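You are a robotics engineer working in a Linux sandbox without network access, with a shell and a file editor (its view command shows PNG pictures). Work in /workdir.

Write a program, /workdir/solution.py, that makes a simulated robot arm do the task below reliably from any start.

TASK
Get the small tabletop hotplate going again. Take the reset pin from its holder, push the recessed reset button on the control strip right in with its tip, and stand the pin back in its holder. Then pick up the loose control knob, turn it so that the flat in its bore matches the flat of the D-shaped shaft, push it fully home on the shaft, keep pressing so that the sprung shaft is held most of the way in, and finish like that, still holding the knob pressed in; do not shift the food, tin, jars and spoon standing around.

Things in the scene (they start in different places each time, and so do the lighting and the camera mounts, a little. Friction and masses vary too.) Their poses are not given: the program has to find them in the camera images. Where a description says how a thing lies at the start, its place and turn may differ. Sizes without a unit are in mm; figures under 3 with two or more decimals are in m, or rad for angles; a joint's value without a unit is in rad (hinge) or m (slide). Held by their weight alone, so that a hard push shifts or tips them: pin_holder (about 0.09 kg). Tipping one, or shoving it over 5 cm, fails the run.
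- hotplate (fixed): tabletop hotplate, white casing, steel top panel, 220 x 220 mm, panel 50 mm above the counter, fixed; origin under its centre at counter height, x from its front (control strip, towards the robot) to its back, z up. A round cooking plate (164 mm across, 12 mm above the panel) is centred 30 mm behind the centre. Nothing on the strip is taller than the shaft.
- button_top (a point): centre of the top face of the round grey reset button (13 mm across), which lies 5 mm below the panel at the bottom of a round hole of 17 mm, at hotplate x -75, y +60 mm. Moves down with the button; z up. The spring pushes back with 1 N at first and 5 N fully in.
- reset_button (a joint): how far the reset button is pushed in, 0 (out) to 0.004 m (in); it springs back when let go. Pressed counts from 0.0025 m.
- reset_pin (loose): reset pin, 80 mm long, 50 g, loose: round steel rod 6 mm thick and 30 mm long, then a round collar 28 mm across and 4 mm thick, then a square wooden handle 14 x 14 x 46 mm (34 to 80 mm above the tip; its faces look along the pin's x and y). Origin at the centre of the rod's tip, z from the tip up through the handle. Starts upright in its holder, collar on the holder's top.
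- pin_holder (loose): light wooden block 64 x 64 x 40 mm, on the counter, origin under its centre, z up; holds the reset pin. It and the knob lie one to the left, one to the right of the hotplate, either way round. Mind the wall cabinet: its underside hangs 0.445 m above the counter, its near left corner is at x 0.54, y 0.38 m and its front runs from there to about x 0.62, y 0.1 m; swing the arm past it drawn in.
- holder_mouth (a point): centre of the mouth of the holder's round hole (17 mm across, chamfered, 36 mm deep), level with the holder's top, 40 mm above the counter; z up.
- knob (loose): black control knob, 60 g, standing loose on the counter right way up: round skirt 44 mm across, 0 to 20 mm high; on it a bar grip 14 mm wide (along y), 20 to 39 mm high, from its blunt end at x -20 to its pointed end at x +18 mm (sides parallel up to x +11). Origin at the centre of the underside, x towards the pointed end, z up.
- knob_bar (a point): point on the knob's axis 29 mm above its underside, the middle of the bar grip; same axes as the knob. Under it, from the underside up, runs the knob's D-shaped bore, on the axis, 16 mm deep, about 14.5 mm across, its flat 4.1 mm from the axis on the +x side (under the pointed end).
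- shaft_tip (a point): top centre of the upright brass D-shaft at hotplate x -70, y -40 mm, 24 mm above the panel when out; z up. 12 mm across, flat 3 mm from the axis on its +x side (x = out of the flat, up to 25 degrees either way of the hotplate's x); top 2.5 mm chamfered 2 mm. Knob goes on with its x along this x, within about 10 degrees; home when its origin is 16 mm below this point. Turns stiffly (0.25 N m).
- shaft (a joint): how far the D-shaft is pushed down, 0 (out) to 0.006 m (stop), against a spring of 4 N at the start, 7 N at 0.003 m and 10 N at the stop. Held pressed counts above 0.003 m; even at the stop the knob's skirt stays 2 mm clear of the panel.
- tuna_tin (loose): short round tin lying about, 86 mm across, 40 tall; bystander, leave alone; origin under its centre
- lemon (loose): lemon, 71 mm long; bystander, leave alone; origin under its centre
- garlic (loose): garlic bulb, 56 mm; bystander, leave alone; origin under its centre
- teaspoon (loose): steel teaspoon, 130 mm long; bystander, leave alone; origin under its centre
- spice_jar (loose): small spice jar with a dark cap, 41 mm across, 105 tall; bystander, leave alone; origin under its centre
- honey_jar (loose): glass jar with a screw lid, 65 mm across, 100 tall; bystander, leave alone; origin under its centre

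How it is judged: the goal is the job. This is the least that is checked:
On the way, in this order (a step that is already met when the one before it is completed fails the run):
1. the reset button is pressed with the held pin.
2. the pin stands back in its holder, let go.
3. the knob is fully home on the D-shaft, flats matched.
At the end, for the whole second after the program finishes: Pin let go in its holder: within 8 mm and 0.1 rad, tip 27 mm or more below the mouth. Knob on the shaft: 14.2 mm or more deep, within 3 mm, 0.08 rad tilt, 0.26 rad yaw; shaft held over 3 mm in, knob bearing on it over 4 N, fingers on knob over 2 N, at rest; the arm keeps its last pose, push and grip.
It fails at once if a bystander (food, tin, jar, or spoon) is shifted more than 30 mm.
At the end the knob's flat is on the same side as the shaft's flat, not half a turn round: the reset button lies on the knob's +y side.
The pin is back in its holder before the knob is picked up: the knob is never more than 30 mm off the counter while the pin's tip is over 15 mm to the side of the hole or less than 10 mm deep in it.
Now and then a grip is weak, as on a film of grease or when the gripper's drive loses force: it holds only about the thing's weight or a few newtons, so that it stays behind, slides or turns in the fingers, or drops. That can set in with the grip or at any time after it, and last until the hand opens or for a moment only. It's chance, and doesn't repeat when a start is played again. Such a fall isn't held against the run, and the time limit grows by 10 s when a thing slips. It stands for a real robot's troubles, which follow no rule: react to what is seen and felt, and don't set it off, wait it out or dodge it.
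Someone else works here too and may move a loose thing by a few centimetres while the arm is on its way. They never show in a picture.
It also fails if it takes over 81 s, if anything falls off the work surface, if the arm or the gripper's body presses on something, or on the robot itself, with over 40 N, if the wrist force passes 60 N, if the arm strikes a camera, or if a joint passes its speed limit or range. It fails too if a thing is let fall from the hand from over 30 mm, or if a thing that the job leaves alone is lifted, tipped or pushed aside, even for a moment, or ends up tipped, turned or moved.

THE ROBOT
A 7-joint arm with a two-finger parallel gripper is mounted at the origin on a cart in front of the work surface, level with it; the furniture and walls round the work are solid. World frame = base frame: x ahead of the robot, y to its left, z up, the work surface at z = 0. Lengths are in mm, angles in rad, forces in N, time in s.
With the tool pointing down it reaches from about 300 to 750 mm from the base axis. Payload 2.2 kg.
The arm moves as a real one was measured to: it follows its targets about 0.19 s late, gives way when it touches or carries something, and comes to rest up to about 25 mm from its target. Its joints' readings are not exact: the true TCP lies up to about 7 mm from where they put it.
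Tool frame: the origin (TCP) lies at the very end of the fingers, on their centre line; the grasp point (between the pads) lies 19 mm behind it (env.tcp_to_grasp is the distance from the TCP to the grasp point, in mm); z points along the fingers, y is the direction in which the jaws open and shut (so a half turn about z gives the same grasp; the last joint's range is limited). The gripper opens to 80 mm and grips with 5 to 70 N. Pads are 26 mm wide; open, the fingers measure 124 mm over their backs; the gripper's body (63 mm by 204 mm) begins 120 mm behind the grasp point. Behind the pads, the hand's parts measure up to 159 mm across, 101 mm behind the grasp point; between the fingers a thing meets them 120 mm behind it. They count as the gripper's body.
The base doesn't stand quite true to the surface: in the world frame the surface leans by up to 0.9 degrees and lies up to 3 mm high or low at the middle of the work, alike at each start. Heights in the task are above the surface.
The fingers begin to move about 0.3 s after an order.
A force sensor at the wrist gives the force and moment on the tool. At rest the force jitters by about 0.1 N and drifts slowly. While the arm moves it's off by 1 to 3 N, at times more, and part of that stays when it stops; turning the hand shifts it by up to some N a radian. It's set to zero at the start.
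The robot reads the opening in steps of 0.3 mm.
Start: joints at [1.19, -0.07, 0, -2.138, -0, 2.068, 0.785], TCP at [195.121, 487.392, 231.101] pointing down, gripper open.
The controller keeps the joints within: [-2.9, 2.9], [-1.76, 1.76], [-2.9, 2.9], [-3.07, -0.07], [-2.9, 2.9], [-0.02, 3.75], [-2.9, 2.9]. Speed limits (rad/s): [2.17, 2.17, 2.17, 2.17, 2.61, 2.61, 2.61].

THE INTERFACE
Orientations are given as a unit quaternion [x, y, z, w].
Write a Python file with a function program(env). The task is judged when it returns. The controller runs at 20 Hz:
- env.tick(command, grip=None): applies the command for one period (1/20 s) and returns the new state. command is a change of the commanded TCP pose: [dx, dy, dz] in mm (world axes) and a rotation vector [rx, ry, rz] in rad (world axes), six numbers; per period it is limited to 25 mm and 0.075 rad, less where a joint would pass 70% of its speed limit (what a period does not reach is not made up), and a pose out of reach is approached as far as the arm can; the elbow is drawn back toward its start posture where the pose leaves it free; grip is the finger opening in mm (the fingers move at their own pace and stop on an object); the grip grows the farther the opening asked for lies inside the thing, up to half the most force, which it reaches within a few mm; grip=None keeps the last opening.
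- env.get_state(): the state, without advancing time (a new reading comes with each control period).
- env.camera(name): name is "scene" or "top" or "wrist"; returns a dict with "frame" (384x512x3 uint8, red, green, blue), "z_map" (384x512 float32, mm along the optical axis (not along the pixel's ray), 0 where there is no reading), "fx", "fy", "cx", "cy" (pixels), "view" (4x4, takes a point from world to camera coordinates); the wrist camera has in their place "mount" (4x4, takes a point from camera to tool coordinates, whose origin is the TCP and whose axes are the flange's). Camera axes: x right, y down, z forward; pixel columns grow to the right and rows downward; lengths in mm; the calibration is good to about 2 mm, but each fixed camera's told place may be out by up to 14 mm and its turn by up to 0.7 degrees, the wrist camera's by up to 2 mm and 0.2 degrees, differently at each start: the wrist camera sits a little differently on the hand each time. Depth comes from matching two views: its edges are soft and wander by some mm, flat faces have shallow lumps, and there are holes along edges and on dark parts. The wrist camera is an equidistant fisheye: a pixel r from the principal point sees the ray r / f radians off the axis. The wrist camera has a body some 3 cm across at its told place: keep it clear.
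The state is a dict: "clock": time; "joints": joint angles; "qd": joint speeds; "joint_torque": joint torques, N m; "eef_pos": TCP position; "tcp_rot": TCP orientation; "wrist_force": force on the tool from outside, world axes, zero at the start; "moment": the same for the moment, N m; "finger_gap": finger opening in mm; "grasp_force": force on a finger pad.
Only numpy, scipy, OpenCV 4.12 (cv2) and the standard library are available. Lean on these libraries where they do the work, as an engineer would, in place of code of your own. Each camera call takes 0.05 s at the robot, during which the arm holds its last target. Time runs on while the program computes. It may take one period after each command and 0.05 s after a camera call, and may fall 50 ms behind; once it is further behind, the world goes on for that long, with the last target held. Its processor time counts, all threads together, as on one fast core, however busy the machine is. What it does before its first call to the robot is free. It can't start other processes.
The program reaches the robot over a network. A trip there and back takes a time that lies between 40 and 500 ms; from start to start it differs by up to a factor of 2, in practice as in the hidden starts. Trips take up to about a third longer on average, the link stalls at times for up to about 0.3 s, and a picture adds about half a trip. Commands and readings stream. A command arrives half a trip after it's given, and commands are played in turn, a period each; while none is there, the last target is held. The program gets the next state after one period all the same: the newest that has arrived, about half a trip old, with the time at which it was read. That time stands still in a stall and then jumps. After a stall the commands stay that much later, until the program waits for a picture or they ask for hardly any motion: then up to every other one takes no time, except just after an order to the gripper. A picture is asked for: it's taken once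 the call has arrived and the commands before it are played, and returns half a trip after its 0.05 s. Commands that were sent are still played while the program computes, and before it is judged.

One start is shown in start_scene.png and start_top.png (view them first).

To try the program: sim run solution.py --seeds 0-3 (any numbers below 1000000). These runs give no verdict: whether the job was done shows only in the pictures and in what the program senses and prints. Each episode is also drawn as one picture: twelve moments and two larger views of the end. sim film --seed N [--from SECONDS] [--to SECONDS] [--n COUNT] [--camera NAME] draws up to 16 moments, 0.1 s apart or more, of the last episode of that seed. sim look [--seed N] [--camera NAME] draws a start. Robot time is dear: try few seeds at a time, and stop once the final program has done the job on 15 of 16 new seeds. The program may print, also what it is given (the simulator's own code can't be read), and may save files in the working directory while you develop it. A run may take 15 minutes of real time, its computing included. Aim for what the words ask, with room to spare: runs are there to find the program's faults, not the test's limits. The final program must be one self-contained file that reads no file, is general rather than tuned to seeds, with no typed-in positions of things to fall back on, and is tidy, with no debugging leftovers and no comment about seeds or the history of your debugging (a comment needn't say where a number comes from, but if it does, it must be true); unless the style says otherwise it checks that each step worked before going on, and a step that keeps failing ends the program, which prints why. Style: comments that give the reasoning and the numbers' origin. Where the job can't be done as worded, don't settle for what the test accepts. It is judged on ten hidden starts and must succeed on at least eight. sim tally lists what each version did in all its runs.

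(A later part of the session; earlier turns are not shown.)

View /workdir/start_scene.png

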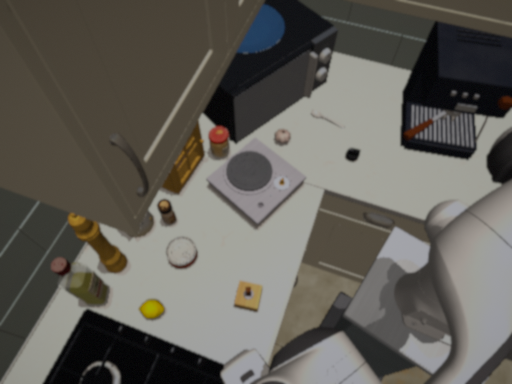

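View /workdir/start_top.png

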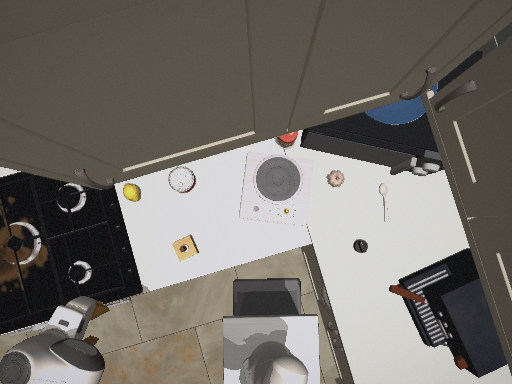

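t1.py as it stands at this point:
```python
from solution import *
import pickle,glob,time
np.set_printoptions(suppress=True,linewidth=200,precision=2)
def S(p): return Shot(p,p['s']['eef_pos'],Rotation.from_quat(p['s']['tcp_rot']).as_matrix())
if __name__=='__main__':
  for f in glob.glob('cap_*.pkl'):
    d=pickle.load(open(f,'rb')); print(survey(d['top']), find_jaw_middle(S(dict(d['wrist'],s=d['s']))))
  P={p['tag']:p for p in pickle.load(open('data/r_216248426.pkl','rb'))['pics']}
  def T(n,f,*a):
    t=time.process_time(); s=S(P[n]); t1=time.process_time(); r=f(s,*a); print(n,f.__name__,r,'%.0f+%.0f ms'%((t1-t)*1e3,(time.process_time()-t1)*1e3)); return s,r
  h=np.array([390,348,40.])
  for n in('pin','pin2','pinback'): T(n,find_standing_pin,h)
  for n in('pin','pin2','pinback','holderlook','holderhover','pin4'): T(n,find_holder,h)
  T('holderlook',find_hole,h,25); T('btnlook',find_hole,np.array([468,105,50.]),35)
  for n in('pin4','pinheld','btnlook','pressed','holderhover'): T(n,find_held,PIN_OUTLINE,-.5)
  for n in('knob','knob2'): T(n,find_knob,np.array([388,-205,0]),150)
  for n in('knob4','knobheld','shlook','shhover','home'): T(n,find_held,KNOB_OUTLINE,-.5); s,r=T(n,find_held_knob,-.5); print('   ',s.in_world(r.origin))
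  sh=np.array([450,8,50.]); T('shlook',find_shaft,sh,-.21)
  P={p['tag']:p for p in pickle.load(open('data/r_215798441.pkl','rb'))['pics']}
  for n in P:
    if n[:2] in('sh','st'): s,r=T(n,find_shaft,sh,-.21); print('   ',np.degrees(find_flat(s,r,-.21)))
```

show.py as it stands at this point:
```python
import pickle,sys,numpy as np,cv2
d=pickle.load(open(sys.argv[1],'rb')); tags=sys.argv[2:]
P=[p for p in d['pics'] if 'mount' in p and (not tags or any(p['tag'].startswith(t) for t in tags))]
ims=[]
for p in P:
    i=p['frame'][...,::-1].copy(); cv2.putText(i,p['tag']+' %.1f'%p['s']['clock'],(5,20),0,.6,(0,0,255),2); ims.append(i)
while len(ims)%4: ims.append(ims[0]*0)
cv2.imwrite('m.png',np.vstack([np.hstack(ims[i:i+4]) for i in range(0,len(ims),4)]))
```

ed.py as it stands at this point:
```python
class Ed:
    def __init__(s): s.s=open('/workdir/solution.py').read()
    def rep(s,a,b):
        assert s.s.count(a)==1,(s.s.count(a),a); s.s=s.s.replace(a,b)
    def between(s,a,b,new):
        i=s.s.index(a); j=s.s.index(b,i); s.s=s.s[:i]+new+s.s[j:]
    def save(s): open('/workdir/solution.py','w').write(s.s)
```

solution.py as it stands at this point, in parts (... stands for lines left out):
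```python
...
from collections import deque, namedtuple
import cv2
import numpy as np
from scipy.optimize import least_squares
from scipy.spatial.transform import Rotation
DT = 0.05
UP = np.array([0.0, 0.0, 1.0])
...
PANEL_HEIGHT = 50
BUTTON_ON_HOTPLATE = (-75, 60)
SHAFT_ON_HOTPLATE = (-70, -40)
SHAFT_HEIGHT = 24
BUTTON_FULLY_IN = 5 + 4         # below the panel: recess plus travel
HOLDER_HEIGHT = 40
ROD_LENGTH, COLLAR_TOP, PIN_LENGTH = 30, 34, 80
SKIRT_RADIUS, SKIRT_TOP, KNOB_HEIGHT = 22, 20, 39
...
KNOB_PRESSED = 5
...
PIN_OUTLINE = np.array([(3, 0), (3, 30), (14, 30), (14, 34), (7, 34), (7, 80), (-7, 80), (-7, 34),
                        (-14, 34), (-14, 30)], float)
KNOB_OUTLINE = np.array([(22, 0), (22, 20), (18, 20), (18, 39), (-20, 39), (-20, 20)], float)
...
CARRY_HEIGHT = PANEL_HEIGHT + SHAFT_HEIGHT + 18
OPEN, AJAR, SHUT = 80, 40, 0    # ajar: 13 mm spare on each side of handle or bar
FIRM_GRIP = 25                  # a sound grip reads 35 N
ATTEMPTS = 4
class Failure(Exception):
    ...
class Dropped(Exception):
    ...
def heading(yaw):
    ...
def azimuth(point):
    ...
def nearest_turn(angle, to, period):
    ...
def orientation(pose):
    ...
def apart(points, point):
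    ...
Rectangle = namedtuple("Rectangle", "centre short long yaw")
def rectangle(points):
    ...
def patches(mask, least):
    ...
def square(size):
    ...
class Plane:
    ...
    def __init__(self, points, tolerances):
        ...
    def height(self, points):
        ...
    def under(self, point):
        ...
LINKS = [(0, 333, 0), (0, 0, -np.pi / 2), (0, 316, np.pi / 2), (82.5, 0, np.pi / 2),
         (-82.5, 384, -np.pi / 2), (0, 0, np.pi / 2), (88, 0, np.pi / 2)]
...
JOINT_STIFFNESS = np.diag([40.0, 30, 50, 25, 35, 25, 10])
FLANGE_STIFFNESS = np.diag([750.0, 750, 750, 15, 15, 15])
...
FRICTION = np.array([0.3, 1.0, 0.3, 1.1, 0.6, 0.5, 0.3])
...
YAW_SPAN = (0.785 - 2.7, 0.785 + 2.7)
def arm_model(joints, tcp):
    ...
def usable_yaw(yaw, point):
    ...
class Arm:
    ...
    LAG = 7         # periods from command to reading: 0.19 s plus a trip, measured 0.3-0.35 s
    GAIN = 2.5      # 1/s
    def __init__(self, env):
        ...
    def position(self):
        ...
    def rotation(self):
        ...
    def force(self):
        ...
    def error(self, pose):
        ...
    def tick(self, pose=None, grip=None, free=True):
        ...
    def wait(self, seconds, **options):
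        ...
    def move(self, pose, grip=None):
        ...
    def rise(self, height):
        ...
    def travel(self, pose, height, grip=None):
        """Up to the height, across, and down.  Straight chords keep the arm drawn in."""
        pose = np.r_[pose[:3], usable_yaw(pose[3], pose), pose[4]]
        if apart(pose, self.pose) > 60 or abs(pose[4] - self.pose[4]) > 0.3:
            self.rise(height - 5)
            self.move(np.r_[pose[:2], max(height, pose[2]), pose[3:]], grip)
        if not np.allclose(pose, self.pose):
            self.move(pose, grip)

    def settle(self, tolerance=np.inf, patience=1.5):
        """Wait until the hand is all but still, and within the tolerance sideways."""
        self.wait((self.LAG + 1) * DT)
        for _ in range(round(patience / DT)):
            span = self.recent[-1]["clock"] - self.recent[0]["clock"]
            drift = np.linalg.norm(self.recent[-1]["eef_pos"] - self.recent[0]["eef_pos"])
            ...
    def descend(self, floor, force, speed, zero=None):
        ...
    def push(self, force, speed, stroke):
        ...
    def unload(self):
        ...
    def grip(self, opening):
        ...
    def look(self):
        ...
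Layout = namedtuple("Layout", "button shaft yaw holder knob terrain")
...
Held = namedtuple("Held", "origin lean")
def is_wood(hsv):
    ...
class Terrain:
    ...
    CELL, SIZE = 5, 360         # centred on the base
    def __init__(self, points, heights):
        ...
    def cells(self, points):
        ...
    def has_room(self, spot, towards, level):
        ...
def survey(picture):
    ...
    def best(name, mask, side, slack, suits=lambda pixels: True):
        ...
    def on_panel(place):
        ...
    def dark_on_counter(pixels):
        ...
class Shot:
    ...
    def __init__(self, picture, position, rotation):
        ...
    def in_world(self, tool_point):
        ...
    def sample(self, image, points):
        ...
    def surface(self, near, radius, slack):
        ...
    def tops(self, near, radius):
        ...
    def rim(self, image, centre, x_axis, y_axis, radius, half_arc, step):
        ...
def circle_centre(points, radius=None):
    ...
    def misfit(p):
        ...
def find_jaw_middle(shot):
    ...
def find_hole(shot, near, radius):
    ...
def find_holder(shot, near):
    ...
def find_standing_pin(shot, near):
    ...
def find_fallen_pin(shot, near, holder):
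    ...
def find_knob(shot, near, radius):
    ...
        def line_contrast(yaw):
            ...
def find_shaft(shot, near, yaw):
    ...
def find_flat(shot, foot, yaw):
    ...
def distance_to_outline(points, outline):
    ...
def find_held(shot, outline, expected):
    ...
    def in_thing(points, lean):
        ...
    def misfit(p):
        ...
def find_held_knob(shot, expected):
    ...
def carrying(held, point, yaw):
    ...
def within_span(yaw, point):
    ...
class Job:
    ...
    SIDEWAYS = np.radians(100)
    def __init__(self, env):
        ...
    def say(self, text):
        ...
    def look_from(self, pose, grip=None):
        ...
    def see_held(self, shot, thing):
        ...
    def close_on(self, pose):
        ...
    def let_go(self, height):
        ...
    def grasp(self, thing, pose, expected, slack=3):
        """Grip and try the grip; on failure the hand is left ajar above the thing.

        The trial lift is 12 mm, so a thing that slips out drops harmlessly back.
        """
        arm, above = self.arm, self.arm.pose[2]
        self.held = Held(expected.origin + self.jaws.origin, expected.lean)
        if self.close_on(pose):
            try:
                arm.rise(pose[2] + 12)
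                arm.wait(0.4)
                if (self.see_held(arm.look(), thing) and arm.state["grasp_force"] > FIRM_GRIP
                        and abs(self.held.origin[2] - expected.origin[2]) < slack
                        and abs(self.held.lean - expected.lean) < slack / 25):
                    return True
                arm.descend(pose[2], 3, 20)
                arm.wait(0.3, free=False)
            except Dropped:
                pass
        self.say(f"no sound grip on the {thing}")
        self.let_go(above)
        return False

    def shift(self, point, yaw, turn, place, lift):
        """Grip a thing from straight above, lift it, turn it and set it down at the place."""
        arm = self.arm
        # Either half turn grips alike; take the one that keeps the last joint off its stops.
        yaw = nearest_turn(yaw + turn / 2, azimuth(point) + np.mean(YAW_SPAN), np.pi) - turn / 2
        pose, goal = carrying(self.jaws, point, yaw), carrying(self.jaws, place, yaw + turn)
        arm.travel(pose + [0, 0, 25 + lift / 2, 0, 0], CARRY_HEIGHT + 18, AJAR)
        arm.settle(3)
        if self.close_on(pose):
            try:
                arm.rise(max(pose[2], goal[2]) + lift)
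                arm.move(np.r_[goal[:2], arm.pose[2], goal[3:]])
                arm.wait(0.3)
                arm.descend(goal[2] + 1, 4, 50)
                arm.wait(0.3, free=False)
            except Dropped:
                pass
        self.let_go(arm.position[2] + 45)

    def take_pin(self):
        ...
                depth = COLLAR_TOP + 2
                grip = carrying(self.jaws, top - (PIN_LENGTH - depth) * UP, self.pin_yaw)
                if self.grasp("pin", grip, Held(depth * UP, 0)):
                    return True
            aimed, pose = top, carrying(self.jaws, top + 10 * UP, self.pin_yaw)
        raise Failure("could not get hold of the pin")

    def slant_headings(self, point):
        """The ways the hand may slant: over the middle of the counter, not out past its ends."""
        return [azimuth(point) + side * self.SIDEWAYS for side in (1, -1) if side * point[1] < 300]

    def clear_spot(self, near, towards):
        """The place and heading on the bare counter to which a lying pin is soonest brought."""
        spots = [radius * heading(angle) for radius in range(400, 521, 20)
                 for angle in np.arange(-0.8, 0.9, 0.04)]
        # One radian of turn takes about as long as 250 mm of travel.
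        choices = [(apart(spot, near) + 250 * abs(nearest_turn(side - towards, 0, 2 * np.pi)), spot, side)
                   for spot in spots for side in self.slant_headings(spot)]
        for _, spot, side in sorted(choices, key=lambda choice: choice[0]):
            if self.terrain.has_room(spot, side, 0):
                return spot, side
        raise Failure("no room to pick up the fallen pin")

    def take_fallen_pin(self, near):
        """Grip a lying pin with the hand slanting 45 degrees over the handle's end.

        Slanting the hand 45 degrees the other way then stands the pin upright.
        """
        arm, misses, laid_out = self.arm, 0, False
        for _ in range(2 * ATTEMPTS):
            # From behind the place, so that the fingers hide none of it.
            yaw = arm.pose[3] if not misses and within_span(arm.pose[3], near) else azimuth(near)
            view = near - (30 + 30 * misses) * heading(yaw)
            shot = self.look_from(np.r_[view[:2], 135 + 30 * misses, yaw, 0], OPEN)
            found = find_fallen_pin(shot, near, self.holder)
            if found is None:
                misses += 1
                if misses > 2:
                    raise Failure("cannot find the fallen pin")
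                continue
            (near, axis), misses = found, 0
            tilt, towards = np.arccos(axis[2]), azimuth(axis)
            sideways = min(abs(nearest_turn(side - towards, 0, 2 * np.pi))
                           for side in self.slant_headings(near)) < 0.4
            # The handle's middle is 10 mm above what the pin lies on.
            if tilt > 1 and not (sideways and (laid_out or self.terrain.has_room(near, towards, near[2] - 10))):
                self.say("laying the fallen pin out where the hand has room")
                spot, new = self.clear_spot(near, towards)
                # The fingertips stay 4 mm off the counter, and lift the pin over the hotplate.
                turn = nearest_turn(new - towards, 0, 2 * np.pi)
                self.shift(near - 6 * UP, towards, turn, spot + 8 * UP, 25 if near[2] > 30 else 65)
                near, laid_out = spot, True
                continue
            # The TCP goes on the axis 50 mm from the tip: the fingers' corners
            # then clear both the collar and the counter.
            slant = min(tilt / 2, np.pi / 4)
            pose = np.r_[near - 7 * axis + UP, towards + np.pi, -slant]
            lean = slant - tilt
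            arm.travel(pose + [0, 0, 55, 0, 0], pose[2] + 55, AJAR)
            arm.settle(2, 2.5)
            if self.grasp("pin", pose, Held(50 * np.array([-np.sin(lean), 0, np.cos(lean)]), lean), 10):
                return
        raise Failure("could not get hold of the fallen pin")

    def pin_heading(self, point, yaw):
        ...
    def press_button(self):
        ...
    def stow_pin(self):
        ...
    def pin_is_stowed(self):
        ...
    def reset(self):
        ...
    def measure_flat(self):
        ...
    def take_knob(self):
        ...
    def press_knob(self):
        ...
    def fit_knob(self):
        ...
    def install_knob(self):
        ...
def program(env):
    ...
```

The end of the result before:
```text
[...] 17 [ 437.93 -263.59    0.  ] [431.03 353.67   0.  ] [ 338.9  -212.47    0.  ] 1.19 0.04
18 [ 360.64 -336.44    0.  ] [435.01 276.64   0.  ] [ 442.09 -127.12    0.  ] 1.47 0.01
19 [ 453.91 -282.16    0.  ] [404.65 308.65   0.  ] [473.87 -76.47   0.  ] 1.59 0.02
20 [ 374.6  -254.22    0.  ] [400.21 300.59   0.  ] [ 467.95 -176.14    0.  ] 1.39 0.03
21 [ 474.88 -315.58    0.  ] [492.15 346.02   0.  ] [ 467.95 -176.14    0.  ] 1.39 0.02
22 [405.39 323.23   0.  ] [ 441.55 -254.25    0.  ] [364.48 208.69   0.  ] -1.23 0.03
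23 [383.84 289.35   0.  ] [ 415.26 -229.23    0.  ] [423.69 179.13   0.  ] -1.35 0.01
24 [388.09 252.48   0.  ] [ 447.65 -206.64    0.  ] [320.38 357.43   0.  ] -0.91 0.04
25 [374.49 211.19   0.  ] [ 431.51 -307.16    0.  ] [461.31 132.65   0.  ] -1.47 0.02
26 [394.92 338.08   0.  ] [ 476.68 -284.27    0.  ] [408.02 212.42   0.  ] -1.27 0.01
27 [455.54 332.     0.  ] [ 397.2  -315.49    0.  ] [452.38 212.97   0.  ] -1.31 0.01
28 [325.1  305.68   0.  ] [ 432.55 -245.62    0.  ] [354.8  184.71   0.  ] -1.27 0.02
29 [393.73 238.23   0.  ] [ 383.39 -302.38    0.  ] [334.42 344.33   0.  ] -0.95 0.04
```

```bash
cd /workdir; sed -i 's/25 if near\[2\] > 30 else 65)/30 if near[2] > 30 else 80)/' solution.py; sed -i 's/^STOP=79/STOP=80.5/' wrap.py
F='grep -v drawn'; (cat solution.py wrap.py; echo "TRIG='pin in hand';DELAY=1.2"; cat inj.py) > x.py; sim run x.py --seeds 6,24,13 | sed 's/(forces smoothed over 0.04 s; joint_speed as a share of its limit)//'
```

```text
seed 6: stopped at 39.79 s: the arm or the gripper's body pressed on something with over 40 N (arm wrist2 on espresso_machine_c0) (39.79 s)
  peaks : {'wrist_N': 4.64, 'joint_speed': 0.54}
  printed:
          held 4 True [ 1.4  0.6 35.8] -0.025 35.0
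     11.3 s  pin in hand
     13.3 s  the pin has slipped out
     16.1 s  laying the fallen pin out where the hand has room
          held 7 True [27.   0.6 27.9] -0.887 34.7
     39.6 s  pin in hand
seed 24: ran (81.95 s)
  peaks : {'wrist_N': 2.21, 'joint_speed': 0.6}
  printed:
          held 4 True [-0.7 -1.6 36.5] -0.03 35.0
      8.3 s  pin in hand
     10.3 s  the pin has slipped out
     12.3 s  laying the fallen pin out where the hand has room
     35.5 s  no sound grip on the pin
     46.5 s  no sound grip on the pin
     57.4 s  no sound grip on the pin
     68.4 s  no sound grip on the pin
     79.4 s  no sound grip on the pin
    giving up: dev stop
    q [ 0.31 -0.29 -0.25 -2.64 -0.04  2.07 -1.89] [ 1.19  0.4   0.25 -2.14  1.04  2.67  1.07]
    WEAK 9.9417 35.475 17
    /workdir/data/r_219453886.pkl
seed 13: stopped at 41.94 s: the arm or the gripper's body pressed on something with over 40 N (arm wrist2 on wall_unit_trim_c3) (41.94 s)
  peaks : {'wrist_N': 4.99, 'joint_speed': 0.7}
  printed:
          held 4 True [ 0.9  1.1 37.6] -0.027 35.0
      8.1 s  pin in hand
     10.0 s  the pin has slipped out
     12.0 s  laying the fallen pin out where the hand has room
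          held 7 True [33.7  1.1 29.1] -0.925 35.0
     37.6 s  pin in hand
seed 6 drawn, picture: /workdir/pics/film_48_6.png
seed 13 drawn, picture: /workdir/pics/film_48_13.png
seed 24 drawn, picture: /workdir/pics/film_48_24.png
3 run
```

```bash
cd /workdir; python3 -c "
from t1 import *
L=pickle.load(open('data/r_219453886.pkl','rb'))['log']
for l in L:
  if 10<l['clock']<37 and int(l['clock']*20)%10==0: print(round(l['clock'],1),l['pose'],l['eef_pos'],l['joints'],l['finger_gap'],round(l['grasp_force']),l['wrist_force'])
"; python3 show.py data/r_219453886.pkl
```

View /workdir/pics/film_48_6.png

View /workdir/pics/film_48_13.png

View /workdir/m.png

```text
10.0 [410.07 139.18 127.35   0.3    0.  ] [411.31 176.15 126.16] [ 0.45 -0.15 -0.05 -2.52 -0.01  2.37  0.56] 15.66 0 [ 0.5   1.85 -0.18]
11.5 [382.95 143.47 135.     0.09   0.  ] [388.64 142.87 135.75] [ 0.36 -0.27  0.   -2.62 -0.01  2.35  1.07] 76.14 0 [0.42 1.6  0.47]
11.5 [382.95 143.47 135.     0.09   0.  ] [387.6  142.68 136.47] [ 0.36 -0.28  0.   -2.63 -0.01  2.35  1.07] 78.3 0 [0.77 1.09 0.17]
12.5 [383.36 143.7  134.88   0.1    0.  ] [382.81 143.73 135.95] [ 0.36 -0.29  0.   -2.64 -0.    2.35  1.07] 79.92 0 [ 1.07  1.31 -0.02]
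12.5 [383.68 143.88 134.79   0.11   0.  ] [382.8  143.72 135.93] [ 0.36 -0.29  0.   -2.64 -0.    2.35  1.07] 79.92 0 [ 1.09  1.35 -0.04]
14.0 [418.95 163.67 124.74   1.3    0.  ] [400.64 156.31 130.34] [ 0.43 -0.21 -0.06 -2.57 -0.    2.36  0.34] 39.96 0 [-1.25  0.08  0.45]
14.5 [436.39 173.45 119.77   1.89   0.  ] [417.26 164.42 125.93] [ 0.46 -0.14 -0.1  -2.52 -0.    2.37 -0.21] 39.96 0 [ 0.05  0.05 -0.5 ]
15.0 [452.45 182.46 115.19   2.44   0.  ] [436.22 172.79 120.77] [ 0.48 -0.07 -0.11 -2.45 -0.    2.37 -0.8 ] 39.96 0 [-0.26 -0.39  0.16]
15.0 [453.88 183.27 114.78   2.48   0.  ] [437.46 173.31 120.41] [ 0.48 -0.07 -0.11 -2.45 -0.    2.37 -0.84] 39.96 0 [-0.21 -0.4  -0.04]
15.5 [464.65 189.3  111.72   2.85   0.  ] [454.16 179.16 115.78] [ 0.48 -0.01 -0.11 -2.39 -0.    2.37 -1.32] 39.96 0 [ 1.34 -1.49 -0.01]
16.5 [470.66 192.68  76.88   3.05   0.  ] [471.69 192.28 109.79] [ 0.47  0.06 -0.08 -2.32 -0.    2.37 -1.87] 39.96 0 [ 1.65 -2.33  0.15]
17.0 [470.66 192.68  73.04   3.05   0.  ] [467.88 194.13  75.41] [ 0.46  0.12 -0.07 -2.34  0.02  2.44 -1.89] 39.96 0 [ 1.92 -2.49 -0.39]
17.5 [470.66 192.68  70.79   3.05   0.  ] [470.77 194.49  71.83] [ 0.45  0.13 -0.06 -2.34  0.02  2.46 -1.89] 39.96 0 [ 1.89 -1.97 -0.09]
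17.5 [470.66 192.68  68.54   3.05   0.  ] [471.02 194.47  71.72] [ 0.45  0.13 -0.06 -2.34  0.02  2.46 -1.89] 39.96 0 [ 1.85 -1.75 -0.12]
18.0 [470.66 192.68  48.29   3.05   0.  ] [471.9  193.18  68.21] [ 0.45  0.13 -0.06 -2.36  0.02  2.49 -1.89] 39.96 0 [ 1.89 -1.59  0.35]
18.5 [470.66 192.68  25.79   3.05   0.  ] [469.15 192.16  46.63] [ 0.44  0.17 -0.05 -2.38  0.02  2.55 -1.89] 39.96 0 [ 2.11 -1.97  0.1 ]
19.0 [470.66 192.68   8.04   3.05   0.  ] [468.82 192.59  24.39] [ 0.43  0.22 -0.04 -2.38  0.02  2.6  -1.89] 39.96 0 [ 1.87 -1.98  0.02]
19.5 [470.66 192.68   8.04   3.05   0.  ] [469.95 192.16   8.24] [ 0.42  0.27 -0.03 -2.37  0.02  2.63 -1.89] 39.96 0 [ 1.85 -1.4  -0.05]
20.5 [470.66 192.68   8.04   3.05   0.  ] [472.52 193.37   7.26] [ 0.42  0.27 -0.03 -2.37  0.02  2.64 -1.89] 33.75 0 [ 1.78 -2.04  0.08]
21.0 [470.66 192.68  17.48   3.05   0.  ] [472.61 193.3    7.25] [ 0.41  0.27 -0.03 -2.37  0.02  2.64 -1.89] 11.610000000000001 35 [ 1.88 -2.07  0.07]
22.0 [423.5  245.11  88.04   2.79   0.  ] [472.34 194.54  84.39] [ 0.41  0.09 -0.03 -2.36  0.01  2.46 -1.88] 11.610000000000001 35 [ 1.37 -2.1   0.68]
22.0 [414.6  255.01  88.04   2.75   0.  ] [472.93 195.12  86.16] [ 0.41  0.09 -0.02 -2.36  0.01  2.46 -1.87] 11.610000000000001 35 [ 2.71 -2.48  0.68]
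22.5 [338.32 339.81  88.04   2.33   0.  ] [422.67 254.37  82.5 ] [ 0.49  0.06  0.05 -2.41  0.    2.46 -1.44] 11.610000000000001 35 [ 1.57 -1.78 -1.68]
23.0 [321.61 358.39  88.04   2.24   0.  ] [335.13 346.52  85.05] [ 0.64  0.02  0.16 -2.45 -0.01  2.48 -0.74] 11.610000000000001 35 [-0.58 -0.67  0.66]
23.0 [321.61 358.39  88.04   2.24   0.  ] [331.72 349.91  85.09] [ 0.65  0.02  0.17 -2.45 -0.01  2.48 -0.71] 11.610000000000001 35 [-0.2  -0.08 -0.07]
23.5 [321.61 358.39  65.54   2.24   0.  ] [324.06 358.08  84.76] [ 0.67  0.02  0.17 -2.45 -0.01  2.48 -0.6 ] 11.610000000000001 35 [ 0.49 -1.58 -0.44]
24.0 [321.61 358.39  40.54   2.24   0.  ] [322.12 356.76  62.68] [ 0.69  0.07  0.14 -2.46 -0.02  2.54 -0.59] 11.610000000000001 35 [ 0.86 -1.52 -0.81]
24.0 [321.61 358.39  38.04   2.24   0.  ] [321.99 356.8   61.38] [ 0.7   0.07  0.14 -2.47 -0.02  2.54 -0.59] 11.610000000000001 35 [ 0.53 -1.24 -0.59]
24.5 [321.61 358.39  13.04   2.24   0.  ] [321.07 357.77  36.34] [ 0.72  0.14  0.12 -2.47 -0.03  2.6  -0.59] 11.610000000000001 35 [ 0.66 -1.32 -0.39]
25.0 [321.57 358.27  10.1    2.24   0.  ] [321.3  357.59  13.16] [ 0.74  0.19  0.09 -2.47 -0.04  2.66 -0.58] 11.610000000000001 35 [ 0.28 -1.57 -0.45]
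25.5 [321.36 357.64  15.62   2.24   0.  ] [320.91 357.34   7.  ] [ 0.75  0.21  0.08 -2.47 -0.04  2.67 -0.58] 11.610000000000001 35 [ 0.53 -1.74 -0.47]
26.0 [321.36 357.64  15.62   2.24   0.  ] [322.07 357.86  12.32] [ 0.75  0.2   0.08 -2.47 -0.04  2.66 -0.58] 24.84 0 [ 0.6  -1.41  0.2 ]
26.5 [321.36 357.64  35.06   2.24   0.  ] [322.16 357.92  12.49] [ 0.77  0.2   0.07 -2.47 -0.04  2.66 -0.59] 39.96 0 [ 0.62 -1.41  0.19]
26.5 [321.36 357.64  41.18   2.24   0.  ] [322.19 357.89  12.5 ] [ 0.77  0.2   0.07 -2.47 -0.04  2.66 -0.59] 39.96 0 [ 0.49 -1.42  0.25]
27.0 [324.84 352.92  75.36   2.24   0.  ] [321.68 356.51  30.92] [ 0.77  0.15  0.06 -2.46 -0.03  2.61 -0.59] 39.96 0 [ 0.12 -0.96 -0.14]
27.5 [338.9  333.83 135.     2.24   0.  ] [326.35 349.77  74.15] [ 0.78  0.04  0.04 -2.46 -0.02  2.5  -0.61] 47.79 0 [-0.1  -1.54 -0.75]
28.5 [338.84 333.92 134.83   2.24  -0.  ] [338.97 335.53 134.53] [ 0.78 -0.08  0.   -2.43 -0.    2.34 -0.67] 79.92 0 [ 0.53 -1.28 -0.09]
29.0 [332.85 342.1  118.66   2.23  -0.19] [335.02 338.48 131.34] [ 0.78 -0.08 -0.01 -2.43  0.07  2.35 -0.74] 67.5 0 [ 0.52 -0.76  0.58]
29.5 [322.35 356.44  90.33   2.21  -0.53] [326.66 349.17 109.74] [ 0.76 -0.03 -0.08 -2.45  0.46  2.38 -1.1 ] 39.96 0 [ 0.59 -1.85  0.25]
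30.0 [314.85 366.68  70.11   2.2   -0.77] [313.36 356.84  80.47] [ 0.66  0.11 -0.11 -2.42  0.86  2.25 -1.52] 39.96 0 [ 1.04 -1.86 -0.22]
30.5 [314.31 367.42  68.65   2.2   -0.79] [314.59 363.01  64.22] [ 0.58  0.23 -0.09 -2.37  1.    2.15 -1.7 ] 39.96 0 [ 0.87 -2.07 -0.75]
31.0 [314.31 367.42  68.65   2.2   -0.79] [314.56 368.96  66.93] [ 0.54  0.23 -0.05 -2.37  1.01  2.15 -1.7 ] 39.96 0 [ 1.18 -2.02 -0.59]
31.5 [314.31 367.42  68.65   2.2   -0.79] [314.77 368.69  69.21] [ 0.51  0.22 -0.03 -2.37  1.01  2.15 -1.7 ] 39.96 0 [ 0.85 -1.89 -0.77]
32.0 [314.31 367.42  56.65   2.2   -0.79] [314.98 369.36  68.37] [ 0.49  0.22 -0.01 -2.37  1.01  2.16 -1.7 ] 39.96 0 [ 0.9  -1.93 -0.36]
32.5 [314.31 367.42  41.65   2.2   -0.79] [312.48 366.24  54.79] [ 0.47  0.25  0.02 -2.37  1.01  2.18 -1.71] 39.96 0 [ 0.8  -1.83 -0.49]
33.0 [314.31 367.42  26.65   2.2   -0.79] [313.25 366.07  40.16] [ 0.45  0.29  0.05 -2.36  1.02  2.2  -1.74] 39.96 0 [ 0.93 -1.79 -0.31]
33.5 [314.31 367.42  13.65   2.2   -0.79] [314.15 367.08  25.4 ] [ 0.42  0.33  0.07 -2.35  1.03  2.22 -1.77] 39.96 0 [ 0.67 -1.71 -0.22]
34.0 [314.31 367.42  13.65   2.2   -0.79] [314.72 367.9   15.8 ] [ 0.4   0.36  0.1  -2.34  1.04  2.24 -1.78] 39.96 0 [ 0.78 -1.83 -0.41]
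34.5 [314.31 367.42  13.65   2.2   -0.79] [315.31 368.65  15.  ] [ 0.38  0.36  0.12 -2.34  1.04  2.25 -1.78] 39.96 0 [ 0.85 -1.98 -0.53]
35.0 [314.31 367.42  14.54   2.2   -0.79] [315.76 369.45  15.25] [ 0.37  0.36  0.13 -2.34  1.04  2.25 -1.78] 9.45 15 [ 0.78 -1.93 -0.31]
35.5 [314.31 367.42  25.65   2.2   -0.79] [316.61 368.73  18.38] [ 0.36  0.35  0.14 -2.34  1.03  2.25 -1.77] 5.4 33 [ 1.04 -2.15 -0.87]
36.0 [316.61 368.73  18.38   2.2   -0.79] [316.67 368.9   21.74] [ 0.35  0.34  0.15 -2.35  1.02  2.25 -1.76] 2.7 35 [ 0.85 -1.93 -0.97]
36.5 [316.61 368.73  18.38   2.2   -0.79] [317.46 369.95  18.54] [ 0.34  0.36  0.16 -2.34  1.02  2.25 -1.76] 23.220000000000002 0 [ 0.9  -1.77 -0.64]
```

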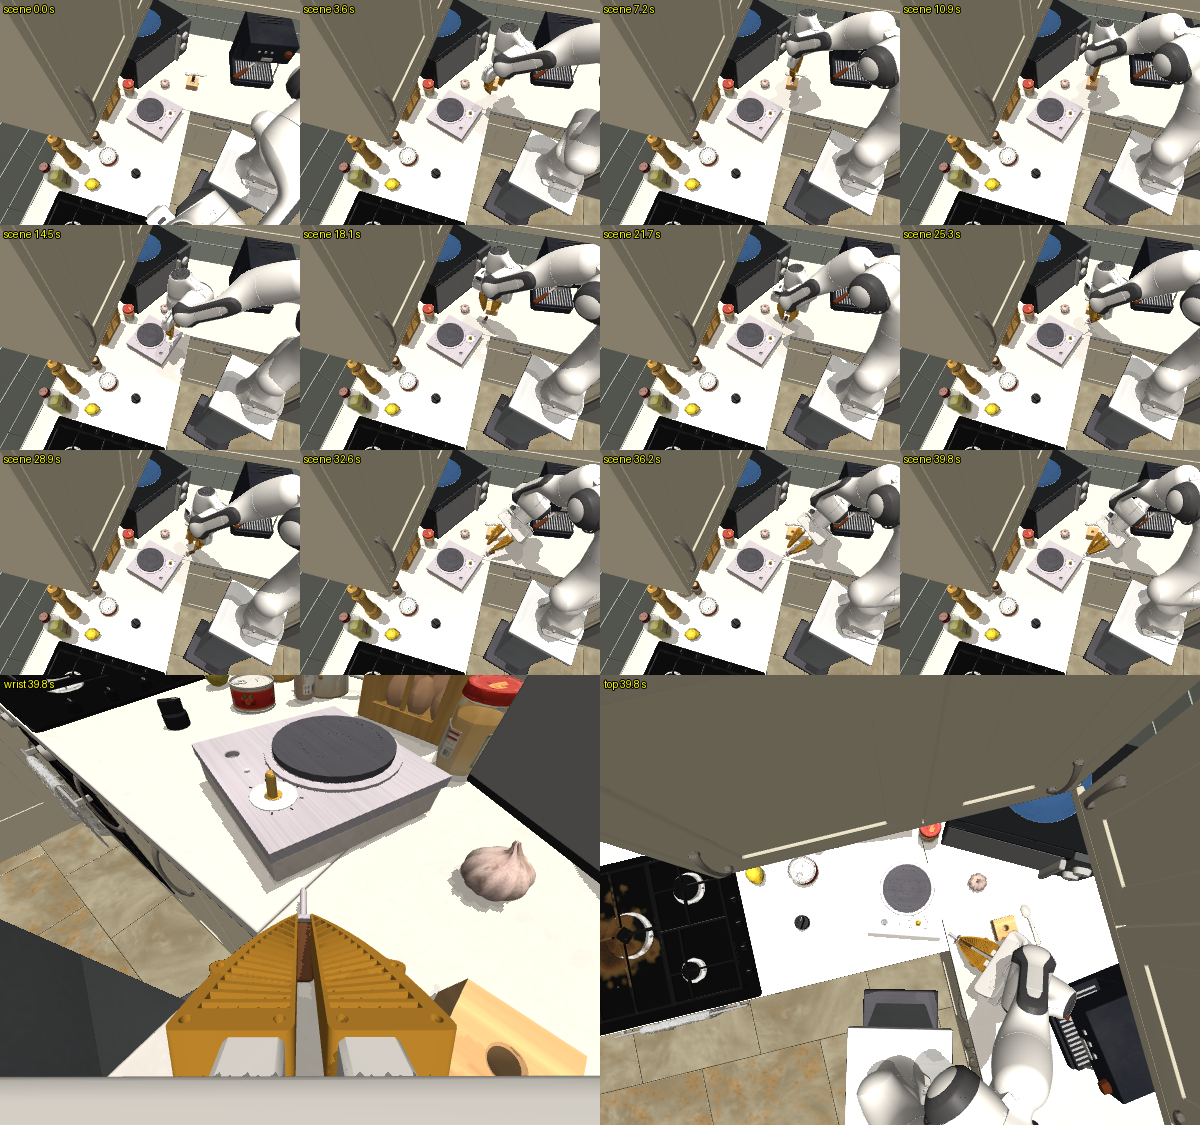

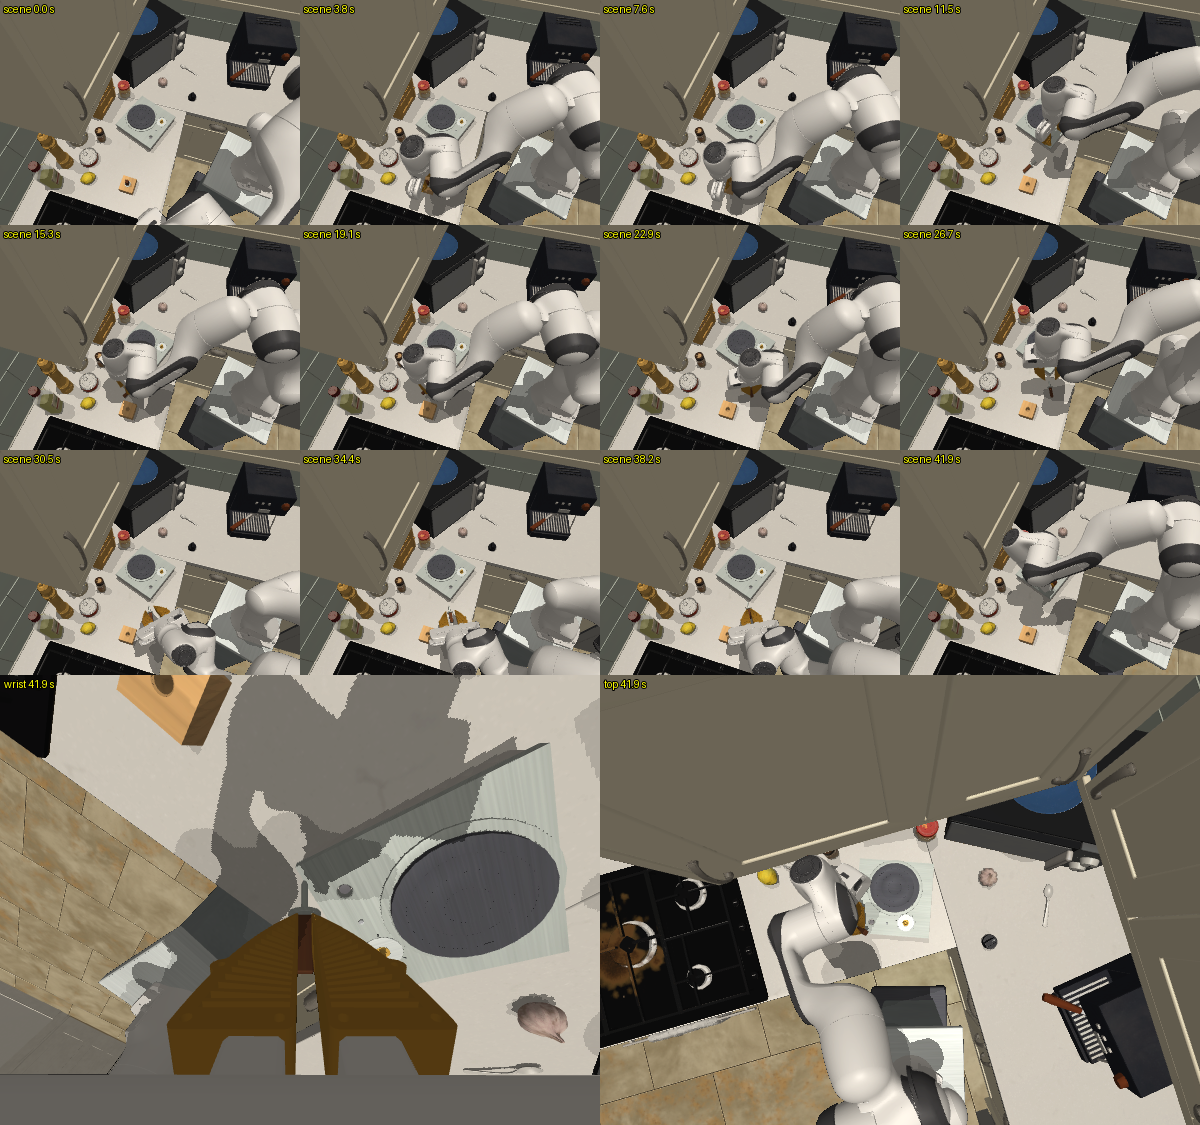

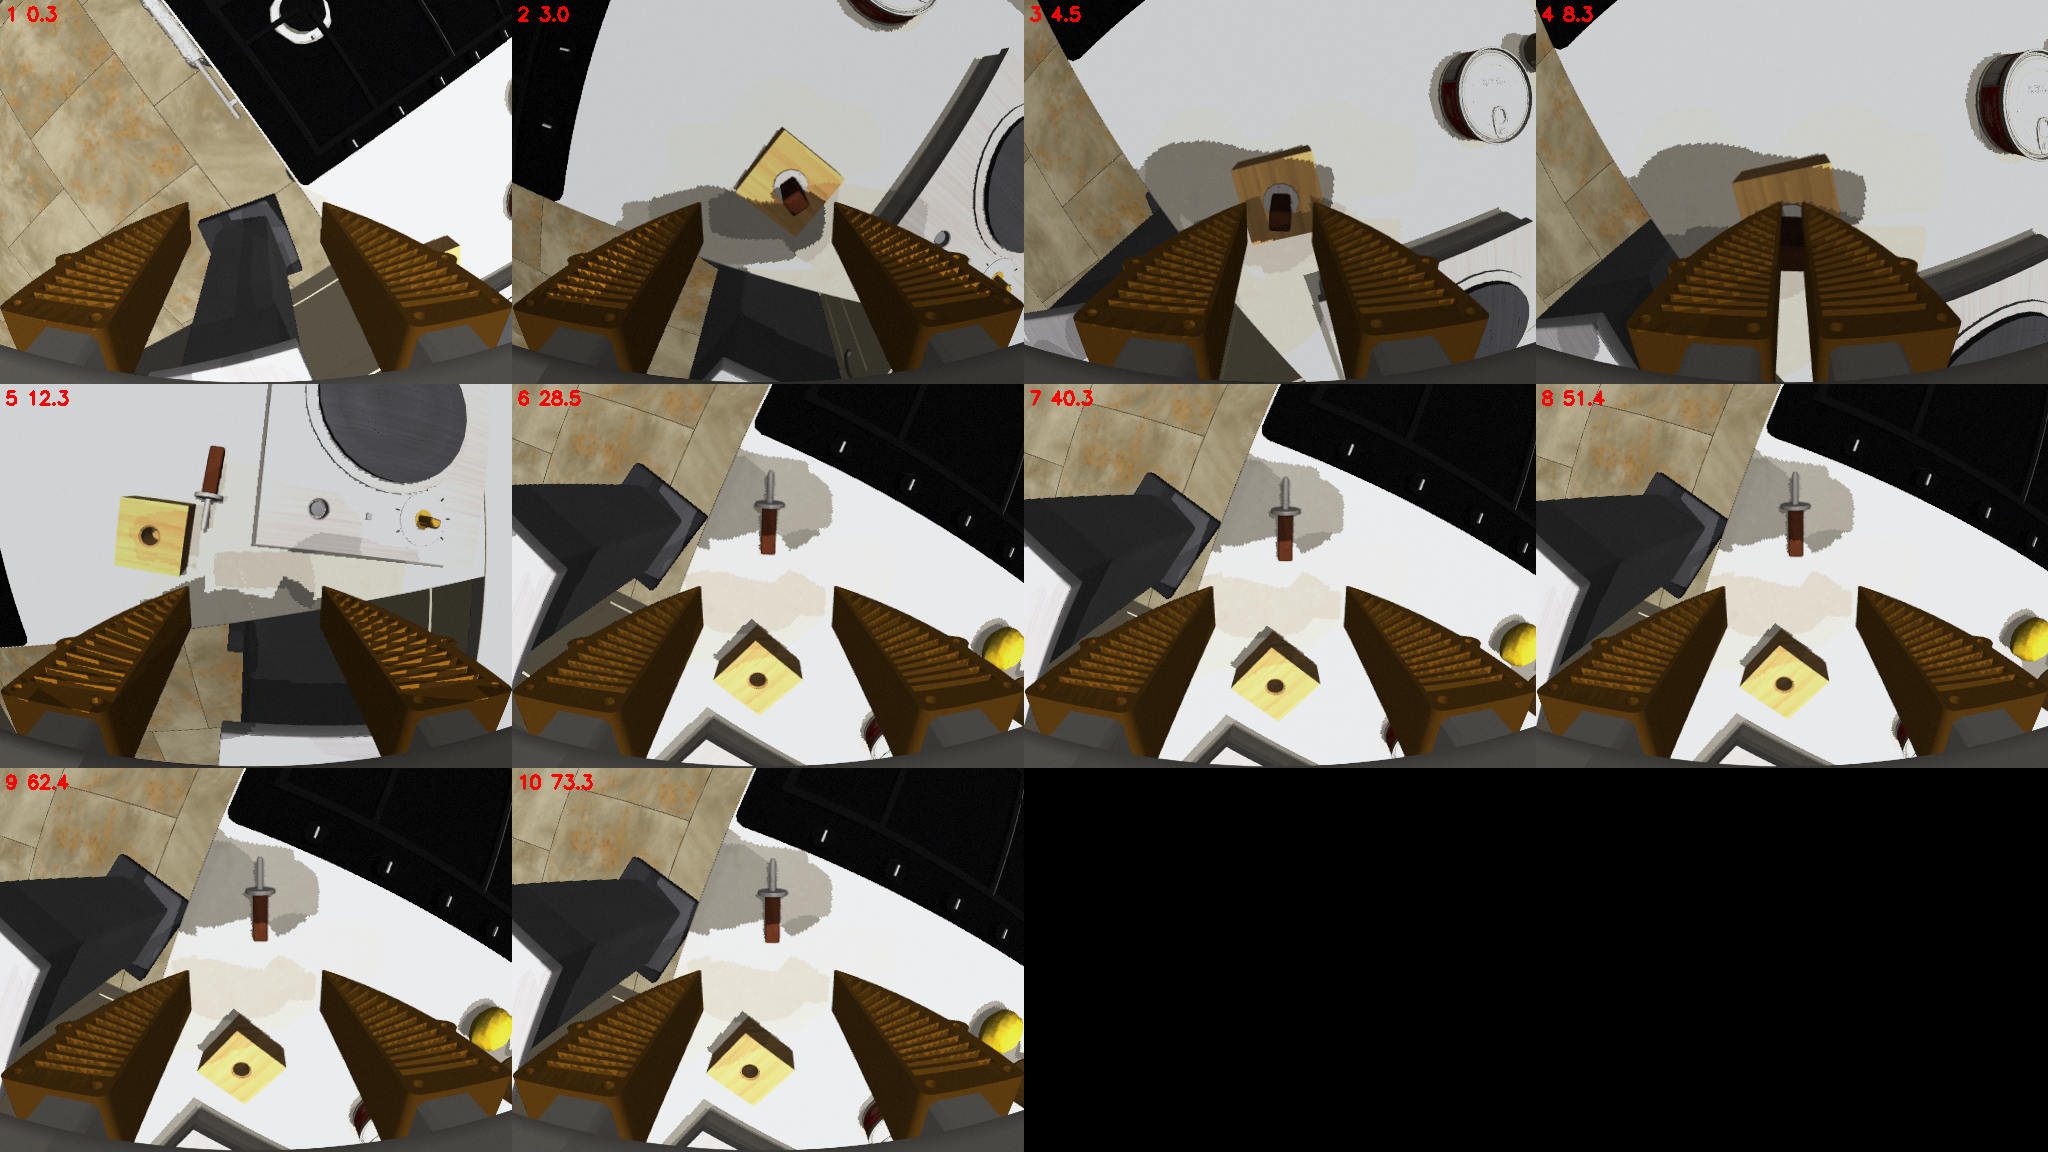

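```bash
cd /workdir; python3 - <<'E'
from ed import Ed
e=Ed()
e.between('''        if apart(pose, self.pose) > 60 or''','''        if not np.allclose''','''        if apart(pose, self.pose) > 60 or abs(pose[4] - self.pose[4]) > 0.3:
            self.rise(height - 5)
            across = np.r_[pose[:2], max(height, pose[2]), pose[3:]]
            if abs(pose[3] - self.pose[3]) > 0.8:
                # Turning a hand that slants to the camera's side would sweep the
                # wrist outward into the wall cabinet: turn with it upright.
                if self.pose[4] > 0.3:
                    self.move(np.r_[self.pose[:4], 0], grip)
                if abs(pose[4]) > 0.3:
                    self.move(np.r_[across[:4], 0], grip)
            self.move(across, grip)
''')
e.between("    def slant_headings","    def clear_spot",'''    def slant_headings(self, point):
        """The ways the hand may slant: left up to the hob, right only where that is inward."""
        sides = [1] * int(point[1] < 300) + [-1] * int(point[1] > 50)
        return [azimuth(point) + side * self.SIDEWAYS for side in sides]

''')
e.between("        # Either half turn grips alike","        if self.close_on(pose):\n            try:\n                arm.rise(max",'''        # Either half turn grips alike: take the nearer, if the last joint can follow the turn.
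        def effort(start):
            start = usable_yaw(start, point)
            end = start + turn - azimuth(place)
            return abs(start - arm.pose[3]) + 10 * (not within_span(start, point)
                                                    or not YAW_SPAN[0] < end < YAW_SPAN[1])

        yaw = usable_yaw(min(yaw, yaw + np.pi, key=effort), point)
        pose, goal = carrying(self.jaws, point, yaw), carrying(self.jaws, place, yaw + turn)
        arm.travel(pose + [0, 0, 25 + lift / 2, 0, 0], CARRY_HEIGHT + 18, AJAR)
''')
e.rep('''                arm.wait(0.3)
                arm.descend(goal[2] + 1, 4, 50)''','''                arm.move(goal + [0, 0, 12, 0, 0])
                arm.descend(goal[2] + 1, 4, 30)''')
e.between("            # The TCP goes on the axis","        raise Failure(\"could not get hold of the fallen",'''            # The fingertips go 46 mm from the tip and 2 mm under the axis: that is as
            # deep as their corners allow, between the collar and the counter.
            slant = min(tilt / 2, np.pi / 4)
            pose = np.r_[near - 11 * axis - 2 * UP, towards + np.pi, -slant]
            lean = slant - tilt
            arm.travel(pose + [0, 0, 45, 0, 0], pose[2] + 45, AJAR)
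            arm.settle(3, 2.5)
            if self.grasp("pin", pose, Held(46 * np.array([-np.sin(lean), 0, np.cos(lean)]), lean), 12):
                return
''')
e.save()
E
sed -i 's/^STOP=80.5/STOP=90/' wrap.py
(cat solution.py wrap.py; echo "TRIG='pin in hand';DELAY=1.2;STOP=80.5"; cat inj.py) > x.py; sim run x.py --seeds 6,24,13 | sed 's/(forces smoothed over 0.04 s; joint_speed as a share of its limit)//'
```

```text
seed 6: ran (81.93 s)
  peaks : {'wrist_N': 10.85, 'joint_speed': 0.47}
  printed:
          held 4 True [ 1.4  0.6 35.8] -0.025 35.0
     11.3 s  pin in hand
     13.3 s  the pin has slipped out
     16.1 s  laying the fallen pin out where the hand has room
          held 7 True [27.9  0.6 27. ] -0.828 39.2
     40.2 s  pin in hand
          held 8 True [27.8  0.6 26.9] -0.827 39.2
          held 9 True [28.1  0.6 26.6] -0.835 39.5
     50.4 s  pin tip 9.9 mm below the panel with 11.0 N
          held 10 True [27.7  0.6 27. ] -0.825 39.2
          held 11 True [28.2  0.6 26.4] -0.836 39.2
     58.4 s  pin tip 30.5 mm deep in the holder
          held 12 True [27.9  0.6 26.9] -0.827 39.2
          held 13 True [37.7  0.6 15.9] -0.839 39.3
     64.7 s  pin tip 30.4 mm deep in the holder
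          held 14 True [27.8  0.6 27.1] -0.821 39.2
          held 15 True [27.7  0.6 27.2] -0.82 39.2
     70.8 s  pin tip 31.0 mm deep in the holder
          held 16 True [28.   0.6 27.1] -0.825 39.2
          held 17 True [28.   0.6 26.8] -0.828 39.2
     76.8 s  pin tip 30.8 mm deep in the holder
          held 18 True [27.9  0.6 26.8] -0.827 39.2
    giving up: dev stop
    q [-0.55 -0.61 -0.56 -2.79 -0.94  2.   -1.74] [ 1.19  0.48  0.3  -2.07  0.96  2.65  2.59]
    WEAK 12.9917 13.2833 7
    /workdir/data/r_219820984.pkl
seed 24: ran (81.93 s)
  peaks : {'wrist_N': 11.3, 'joint_speed': 0.62}
  printed:
          held 4 True [-0.7 -1.6 36.5] -0.029 15.0
      9.2 s  no sound grip on the pin
          held 6 True [ 0.4 -1.6 35.1] -0.02 34.9
     15.8 s  pin in hand
     17.8 s  the pin has slipped out
     19.9 s  laying the fallen pin out where the hand has room
          held 9 True [27.7 -1.6 25.7] -0.87 35.7
     42.4 s  pin in hand
          held 10 True [29.2 -1.6 24.8] -0.895 35.6
          held 11 True [29.5 -1.6 23.8] -0.918 36.2
     52.6 s  pin tip 6.9 mm below the panel with 11.7 N
          held 12 True [31.1 -1.6 27.4] -0.882 35.7
          held 13 True [32.2 -1.6 26.3] -0.911 36.1
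     59.2 s  pin tip 10.3 mm below the panel with 9.6 N
          held 14 True [31.1 -1.6 27.3] -0.884 35.7
          held 15 True [31.6 -1.6 27. ] -0.895 35.7
     66.0 s  pin tip 30.6 mm deep in the holder
          held 16 True [31.1 -1.6 27.4] -0.882 35.7
          held 17 True [31.6 -1.6 26.6] -0.902 35.7
     72.3 s  pin tip 30.7 mm deep in the holder
          held 18 True [31.3 -1.6 27. ] -0.892 35.7
          held 19 True [31.5 -1.6 26.7] -0.898 35.8
     79.3 s  pin tip 30.7 mm deep in the holder
    giving up: dev stop
    q [ 0.32 -0.29 -0.25 -2.64 -1.01  1.94 -1.78] [ 1.19  0.38  0.31 -2.14  1.03  2.66  2.6 ]
    WEAK 7.3833 17.7417 43
    /workdir/data/r_219860082.pkl
seed 13: ran (81.98 s)
  peaks : {'wrist_N': 11.0, 'joint_speed': 0.7}
  printed:
          held 4 True [ 0.9  1.1 37.6] -0.027 35.0
      8.1 s  pin in hand
     10.0 s  the pin has slipped out
     12.0 s  laying the fallen pin out where the hand has room
     23.0 s  laying the fallen pin out where the hand has room
          held 8 True [30.3  1.1 32.4] -0.931 1.1
     48.4 s  no sound grip on the pin
          held 10 True [29.4  1.1 26.3] -0.908 35.6
     62.8 s  pin in hand
          held 11 True [29.4  1.1 26.7] -0.9 35.6
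          held 12 True [29.8  1.1 25.7] -0.917 36.1
     76.3 s  pin tip 10.0 mm below the panel with 10.8 N
          held 13 True [29.7  1.1 26.6] -0.903 35.7
    giving up: dev stop
    q [ 0.39 -0.2  -2.18 -2.69 -1.04  1.9  -1.02] [ 2.71  0.97  0.07 -2.07  0.55  2.68  2.89]
    WEAK 9.6667 48.6667 55
    /workdir/data/r_219833795.pkl
seed 6 drawn, picture: /workdir/pics/film_51_6.png
seed 13 drawn, picture: /workdir/pics/film_51_13.png
seed 24 drawn, picture: /workdir/pics/film_51_24.png
3 run
```

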